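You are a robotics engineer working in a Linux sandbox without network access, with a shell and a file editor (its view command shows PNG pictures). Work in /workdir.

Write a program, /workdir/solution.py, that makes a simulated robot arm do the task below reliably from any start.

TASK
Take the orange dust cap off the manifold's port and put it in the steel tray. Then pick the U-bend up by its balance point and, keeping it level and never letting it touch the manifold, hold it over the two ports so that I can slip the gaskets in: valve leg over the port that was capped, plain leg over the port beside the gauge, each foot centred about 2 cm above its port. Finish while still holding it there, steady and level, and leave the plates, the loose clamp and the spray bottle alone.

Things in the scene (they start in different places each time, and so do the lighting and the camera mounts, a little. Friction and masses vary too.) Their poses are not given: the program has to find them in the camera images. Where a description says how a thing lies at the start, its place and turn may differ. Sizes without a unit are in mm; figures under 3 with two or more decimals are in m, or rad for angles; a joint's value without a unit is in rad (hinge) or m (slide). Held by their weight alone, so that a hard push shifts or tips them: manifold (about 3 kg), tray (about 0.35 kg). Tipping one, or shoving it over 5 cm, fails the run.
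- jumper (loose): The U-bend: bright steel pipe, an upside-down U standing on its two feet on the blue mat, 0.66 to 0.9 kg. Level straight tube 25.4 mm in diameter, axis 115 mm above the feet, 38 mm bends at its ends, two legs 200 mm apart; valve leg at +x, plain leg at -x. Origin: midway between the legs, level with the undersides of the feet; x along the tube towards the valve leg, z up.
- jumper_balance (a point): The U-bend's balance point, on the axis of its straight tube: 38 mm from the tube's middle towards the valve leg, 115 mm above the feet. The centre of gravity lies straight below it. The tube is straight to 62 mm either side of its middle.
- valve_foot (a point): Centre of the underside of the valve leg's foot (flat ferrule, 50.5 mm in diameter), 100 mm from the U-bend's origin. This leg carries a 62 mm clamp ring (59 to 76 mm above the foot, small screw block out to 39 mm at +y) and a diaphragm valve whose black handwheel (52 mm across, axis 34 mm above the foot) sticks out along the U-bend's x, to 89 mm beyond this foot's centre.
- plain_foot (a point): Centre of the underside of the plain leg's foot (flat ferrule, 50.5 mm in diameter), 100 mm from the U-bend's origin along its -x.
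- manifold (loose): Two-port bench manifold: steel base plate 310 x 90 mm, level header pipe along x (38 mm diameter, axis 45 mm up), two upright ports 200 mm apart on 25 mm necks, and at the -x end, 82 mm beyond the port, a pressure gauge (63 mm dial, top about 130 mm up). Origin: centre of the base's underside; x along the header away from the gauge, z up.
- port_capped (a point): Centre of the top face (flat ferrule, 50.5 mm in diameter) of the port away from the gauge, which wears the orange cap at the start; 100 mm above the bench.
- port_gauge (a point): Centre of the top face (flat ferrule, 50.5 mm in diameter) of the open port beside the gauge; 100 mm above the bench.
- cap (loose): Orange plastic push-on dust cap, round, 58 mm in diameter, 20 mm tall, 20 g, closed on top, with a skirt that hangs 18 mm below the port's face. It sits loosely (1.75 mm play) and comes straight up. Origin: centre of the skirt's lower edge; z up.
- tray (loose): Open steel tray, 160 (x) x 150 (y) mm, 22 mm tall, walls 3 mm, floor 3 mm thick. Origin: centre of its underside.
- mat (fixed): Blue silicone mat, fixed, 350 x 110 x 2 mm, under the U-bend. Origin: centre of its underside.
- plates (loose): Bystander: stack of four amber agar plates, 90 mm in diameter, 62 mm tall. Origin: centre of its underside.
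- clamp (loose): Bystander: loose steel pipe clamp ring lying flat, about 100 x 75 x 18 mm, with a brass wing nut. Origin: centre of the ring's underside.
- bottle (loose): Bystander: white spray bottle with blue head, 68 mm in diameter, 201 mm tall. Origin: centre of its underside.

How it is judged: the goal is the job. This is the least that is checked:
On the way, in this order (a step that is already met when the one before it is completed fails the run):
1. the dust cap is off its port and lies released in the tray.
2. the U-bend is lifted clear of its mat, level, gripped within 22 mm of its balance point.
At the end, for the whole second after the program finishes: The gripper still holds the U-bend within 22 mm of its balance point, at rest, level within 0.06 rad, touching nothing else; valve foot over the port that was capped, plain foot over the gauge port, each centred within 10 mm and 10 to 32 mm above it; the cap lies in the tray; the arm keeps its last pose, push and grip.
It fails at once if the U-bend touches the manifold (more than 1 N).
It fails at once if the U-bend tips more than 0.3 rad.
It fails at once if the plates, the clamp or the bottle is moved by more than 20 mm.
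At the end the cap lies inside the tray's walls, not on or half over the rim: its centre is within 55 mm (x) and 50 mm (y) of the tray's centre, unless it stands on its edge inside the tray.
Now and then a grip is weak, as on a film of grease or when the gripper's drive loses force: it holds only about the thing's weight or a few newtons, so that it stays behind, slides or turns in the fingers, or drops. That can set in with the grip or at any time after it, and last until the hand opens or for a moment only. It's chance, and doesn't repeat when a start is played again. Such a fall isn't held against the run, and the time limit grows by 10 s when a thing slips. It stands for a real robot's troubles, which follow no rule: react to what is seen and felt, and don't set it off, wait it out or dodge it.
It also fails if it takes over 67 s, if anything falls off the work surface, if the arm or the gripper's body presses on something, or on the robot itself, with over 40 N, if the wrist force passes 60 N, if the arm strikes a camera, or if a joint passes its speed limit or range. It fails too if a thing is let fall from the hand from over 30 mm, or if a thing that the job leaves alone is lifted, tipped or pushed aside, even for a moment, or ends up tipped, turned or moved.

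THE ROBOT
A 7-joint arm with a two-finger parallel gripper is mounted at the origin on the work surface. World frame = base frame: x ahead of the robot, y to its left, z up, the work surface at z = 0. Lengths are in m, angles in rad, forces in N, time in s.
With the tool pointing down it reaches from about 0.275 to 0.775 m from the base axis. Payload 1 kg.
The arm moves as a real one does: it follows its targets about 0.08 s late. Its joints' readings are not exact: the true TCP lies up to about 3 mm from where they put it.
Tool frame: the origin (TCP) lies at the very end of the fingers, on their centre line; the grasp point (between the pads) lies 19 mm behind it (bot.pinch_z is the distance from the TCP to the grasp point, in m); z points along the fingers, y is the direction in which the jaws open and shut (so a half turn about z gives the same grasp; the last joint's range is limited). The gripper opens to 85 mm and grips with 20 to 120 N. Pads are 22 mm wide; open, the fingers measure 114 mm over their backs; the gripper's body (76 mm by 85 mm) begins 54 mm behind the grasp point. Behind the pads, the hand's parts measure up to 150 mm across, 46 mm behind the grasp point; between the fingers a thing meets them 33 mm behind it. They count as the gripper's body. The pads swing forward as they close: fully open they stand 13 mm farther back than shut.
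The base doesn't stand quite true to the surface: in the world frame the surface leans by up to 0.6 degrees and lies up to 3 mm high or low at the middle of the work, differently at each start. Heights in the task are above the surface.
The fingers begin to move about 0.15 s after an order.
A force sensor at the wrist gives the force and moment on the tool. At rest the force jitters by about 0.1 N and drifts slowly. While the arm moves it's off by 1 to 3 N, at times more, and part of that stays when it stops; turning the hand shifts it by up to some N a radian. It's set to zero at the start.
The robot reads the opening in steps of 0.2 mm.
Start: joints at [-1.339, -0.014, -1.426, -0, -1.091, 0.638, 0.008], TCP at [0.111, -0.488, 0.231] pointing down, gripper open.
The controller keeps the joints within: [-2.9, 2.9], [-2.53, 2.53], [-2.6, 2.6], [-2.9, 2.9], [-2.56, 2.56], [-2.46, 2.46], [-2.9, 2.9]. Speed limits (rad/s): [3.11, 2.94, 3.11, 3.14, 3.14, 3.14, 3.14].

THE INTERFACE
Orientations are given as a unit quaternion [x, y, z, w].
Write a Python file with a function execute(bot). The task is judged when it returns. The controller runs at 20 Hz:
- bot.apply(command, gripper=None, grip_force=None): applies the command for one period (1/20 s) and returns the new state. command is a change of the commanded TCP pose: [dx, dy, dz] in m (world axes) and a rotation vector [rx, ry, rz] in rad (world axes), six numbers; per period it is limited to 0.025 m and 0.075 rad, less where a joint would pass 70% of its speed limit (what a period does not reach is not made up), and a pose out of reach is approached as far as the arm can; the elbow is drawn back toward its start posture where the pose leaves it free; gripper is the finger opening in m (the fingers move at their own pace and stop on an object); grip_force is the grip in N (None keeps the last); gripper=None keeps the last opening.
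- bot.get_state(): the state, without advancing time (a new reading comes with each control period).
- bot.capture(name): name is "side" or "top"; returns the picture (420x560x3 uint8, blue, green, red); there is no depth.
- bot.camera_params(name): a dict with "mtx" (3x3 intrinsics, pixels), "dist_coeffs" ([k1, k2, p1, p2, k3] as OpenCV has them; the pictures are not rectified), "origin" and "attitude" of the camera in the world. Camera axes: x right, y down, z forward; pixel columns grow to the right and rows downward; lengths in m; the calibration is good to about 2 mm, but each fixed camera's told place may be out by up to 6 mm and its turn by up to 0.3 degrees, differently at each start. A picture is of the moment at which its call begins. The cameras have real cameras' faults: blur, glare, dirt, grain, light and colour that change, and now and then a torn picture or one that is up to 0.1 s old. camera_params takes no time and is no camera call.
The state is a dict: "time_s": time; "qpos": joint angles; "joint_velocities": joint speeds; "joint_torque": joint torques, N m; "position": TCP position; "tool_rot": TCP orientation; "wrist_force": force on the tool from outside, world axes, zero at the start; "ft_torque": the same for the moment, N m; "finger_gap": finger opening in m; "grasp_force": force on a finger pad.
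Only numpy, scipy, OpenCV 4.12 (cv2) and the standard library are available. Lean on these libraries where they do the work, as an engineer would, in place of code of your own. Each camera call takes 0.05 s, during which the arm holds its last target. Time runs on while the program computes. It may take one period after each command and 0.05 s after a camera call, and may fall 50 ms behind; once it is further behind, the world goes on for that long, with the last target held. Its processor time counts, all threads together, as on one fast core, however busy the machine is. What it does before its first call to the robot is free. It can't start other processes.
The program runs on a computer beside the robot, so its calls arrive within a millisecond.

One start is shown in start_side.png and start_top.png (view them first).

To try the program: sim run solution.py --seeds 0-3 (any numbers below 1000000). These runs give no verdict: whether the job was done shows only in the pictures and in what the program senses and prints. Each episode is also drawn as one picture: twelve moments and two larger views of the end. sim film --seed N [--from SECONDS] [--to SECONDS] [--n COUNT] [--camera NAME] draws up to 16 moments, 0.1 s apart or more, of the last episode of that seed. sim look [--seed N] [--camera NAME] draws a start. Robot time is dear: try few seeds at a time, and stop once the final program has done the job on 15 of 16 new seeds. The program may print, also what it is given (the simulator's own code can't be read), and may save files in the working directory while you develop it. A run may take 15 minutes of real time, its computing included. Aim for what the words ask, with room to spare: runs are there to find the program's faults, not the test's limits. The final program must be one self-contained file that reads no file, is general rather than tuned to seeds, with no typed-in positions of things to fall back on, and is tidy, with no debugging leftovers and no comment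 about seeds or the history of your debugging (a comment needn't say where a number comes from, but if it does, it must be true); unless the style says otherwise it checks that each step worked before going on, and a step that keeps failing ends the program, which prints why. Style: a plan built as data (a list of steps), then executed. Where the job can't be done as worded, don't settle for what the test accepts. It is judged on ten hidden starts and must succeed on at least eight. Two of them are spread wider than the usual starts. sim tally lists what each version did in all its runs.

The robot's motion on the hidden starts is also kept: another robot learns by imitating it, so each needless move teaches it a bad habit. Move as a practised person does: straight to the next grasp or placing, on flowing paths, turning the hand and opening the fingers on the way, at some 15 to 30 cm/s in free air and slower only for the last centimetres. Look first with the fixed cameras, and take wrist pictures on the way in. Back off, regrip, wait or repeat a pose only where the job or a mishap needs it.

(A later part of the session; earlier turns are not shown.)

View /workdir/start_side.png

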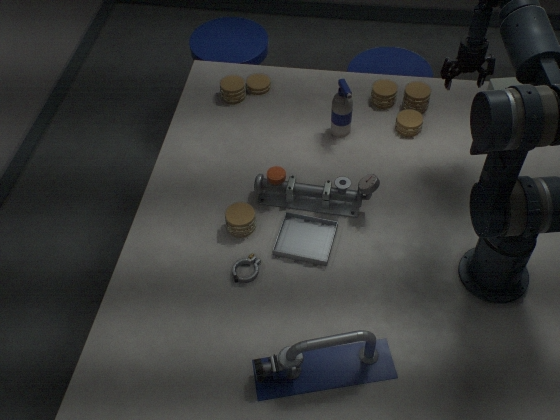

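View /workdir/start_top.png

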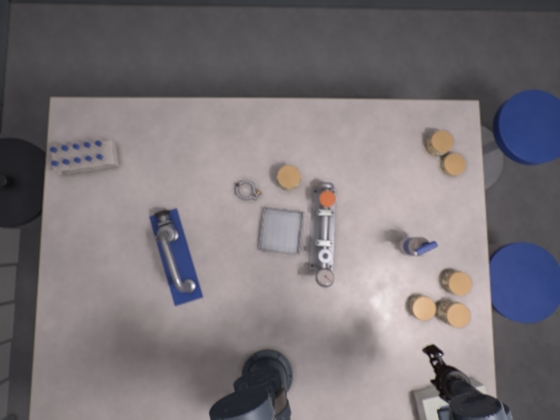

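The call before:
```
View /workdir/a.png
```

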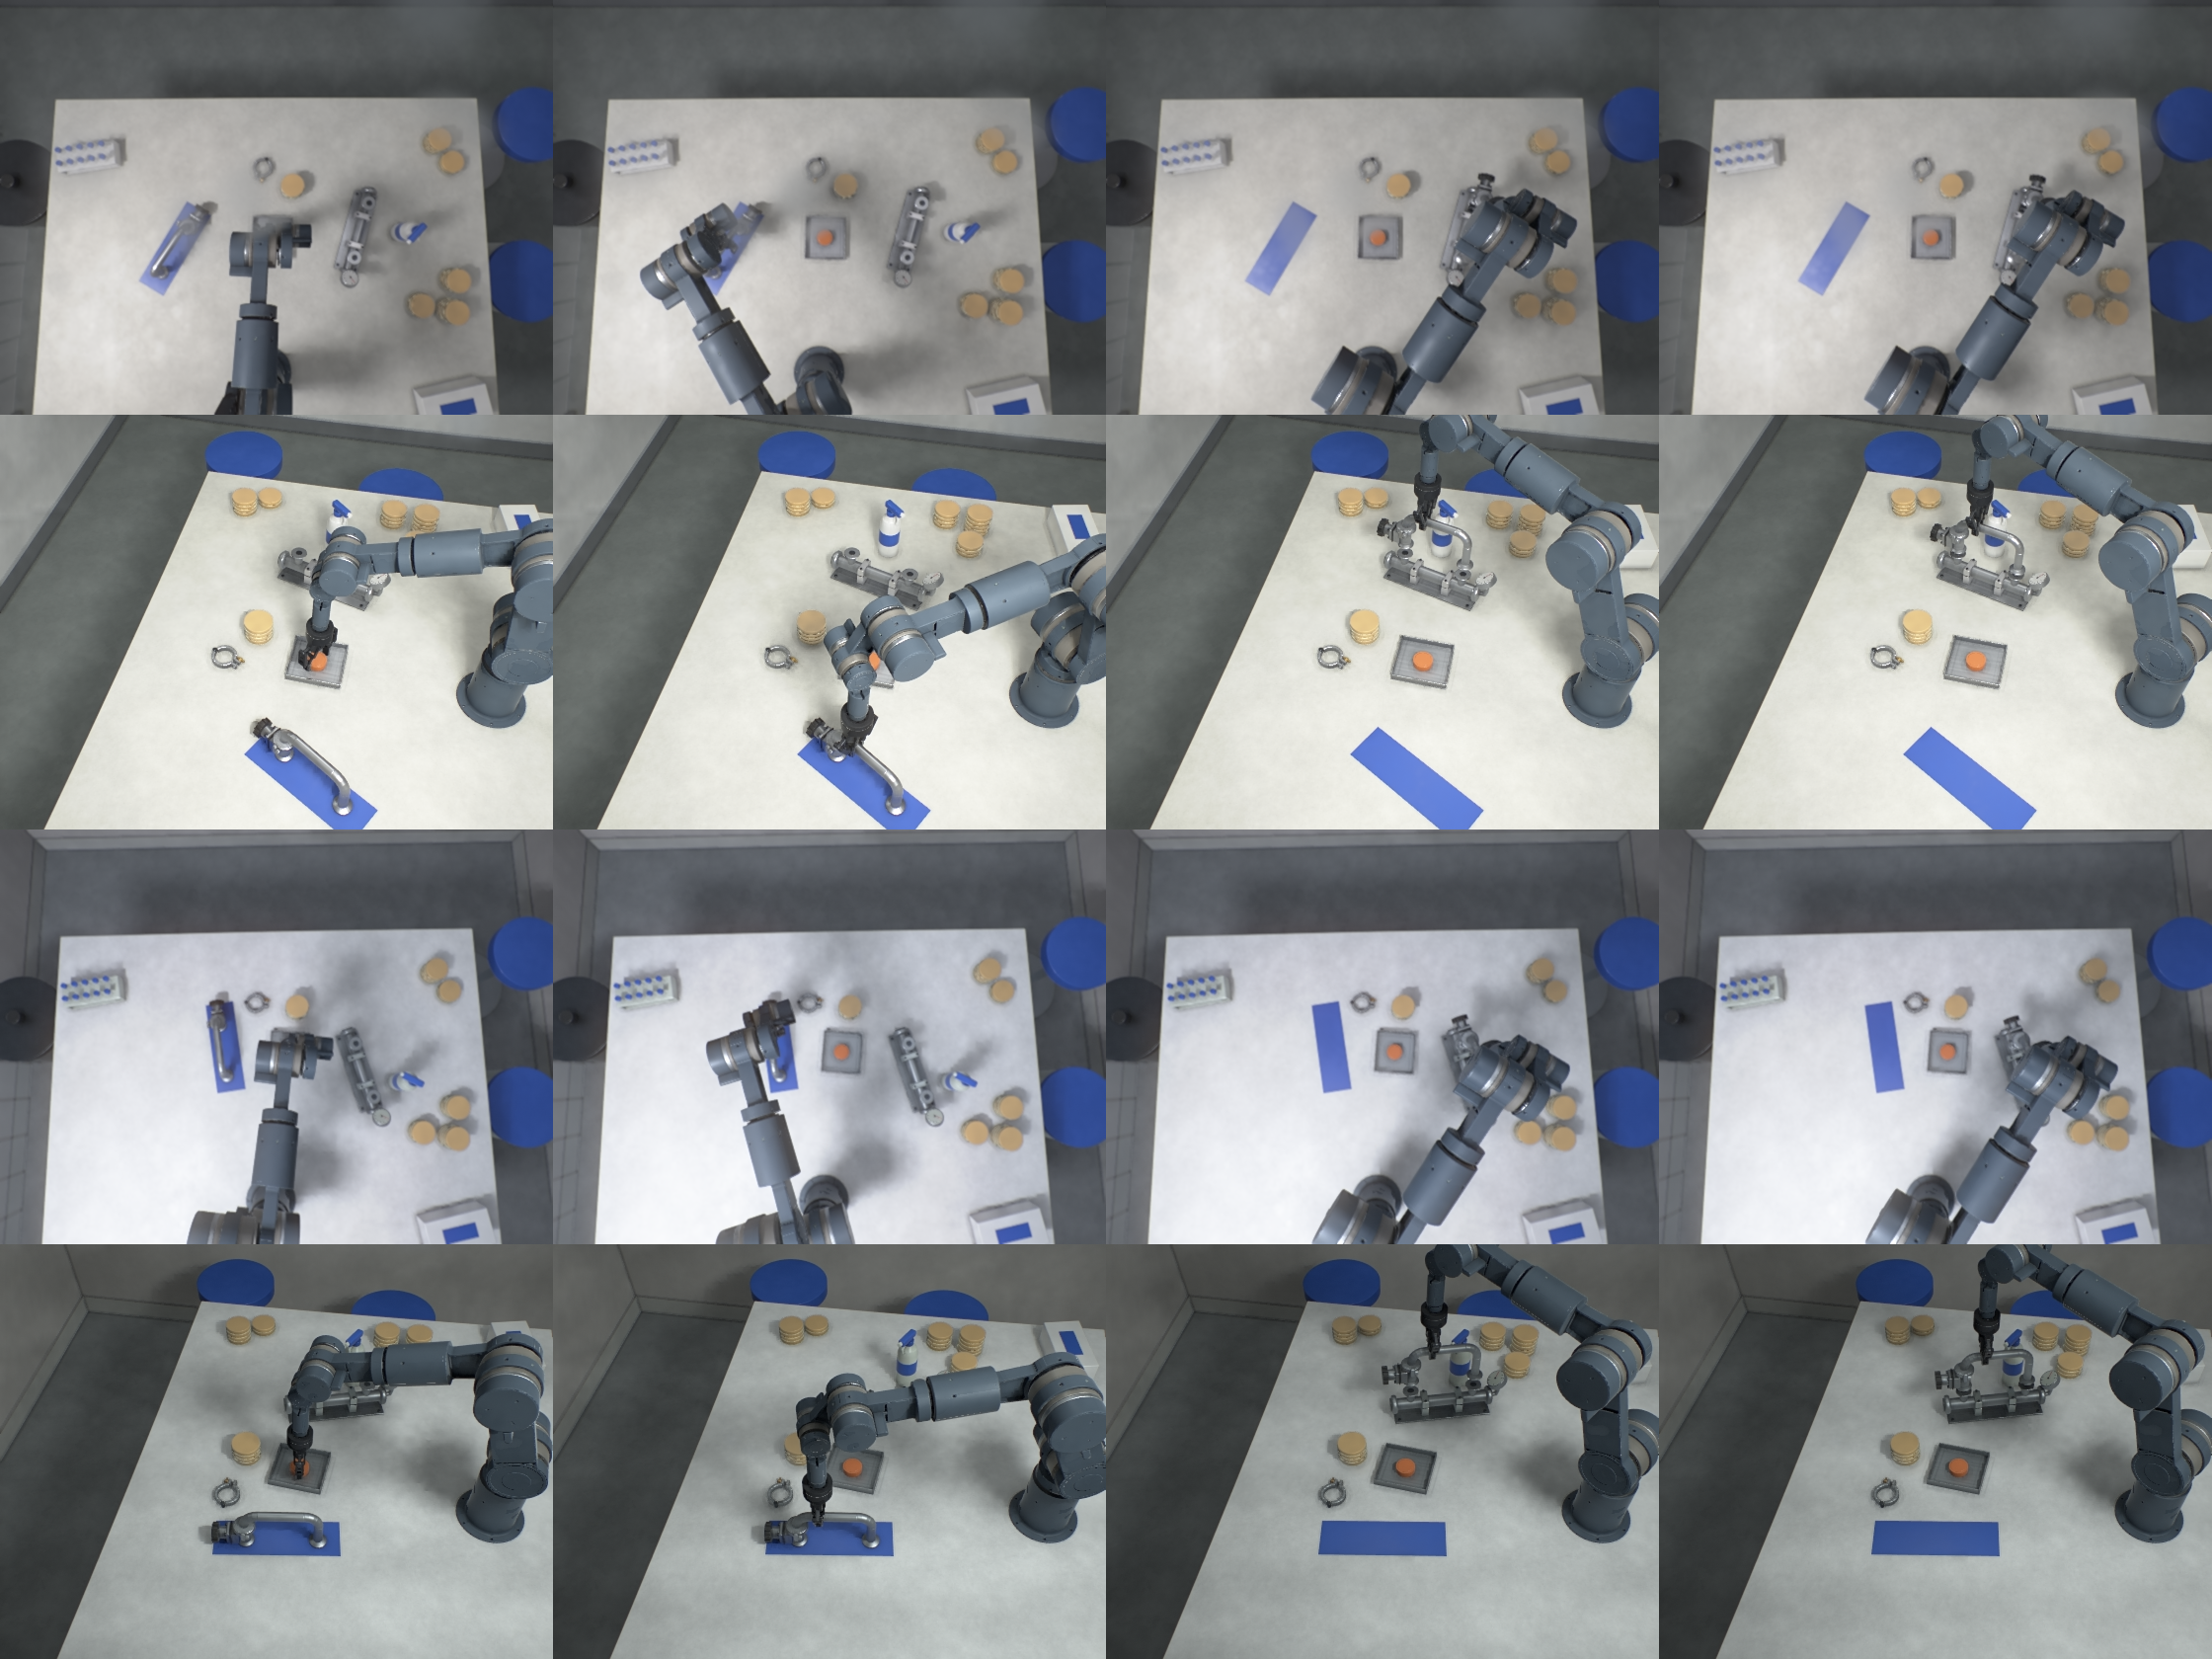

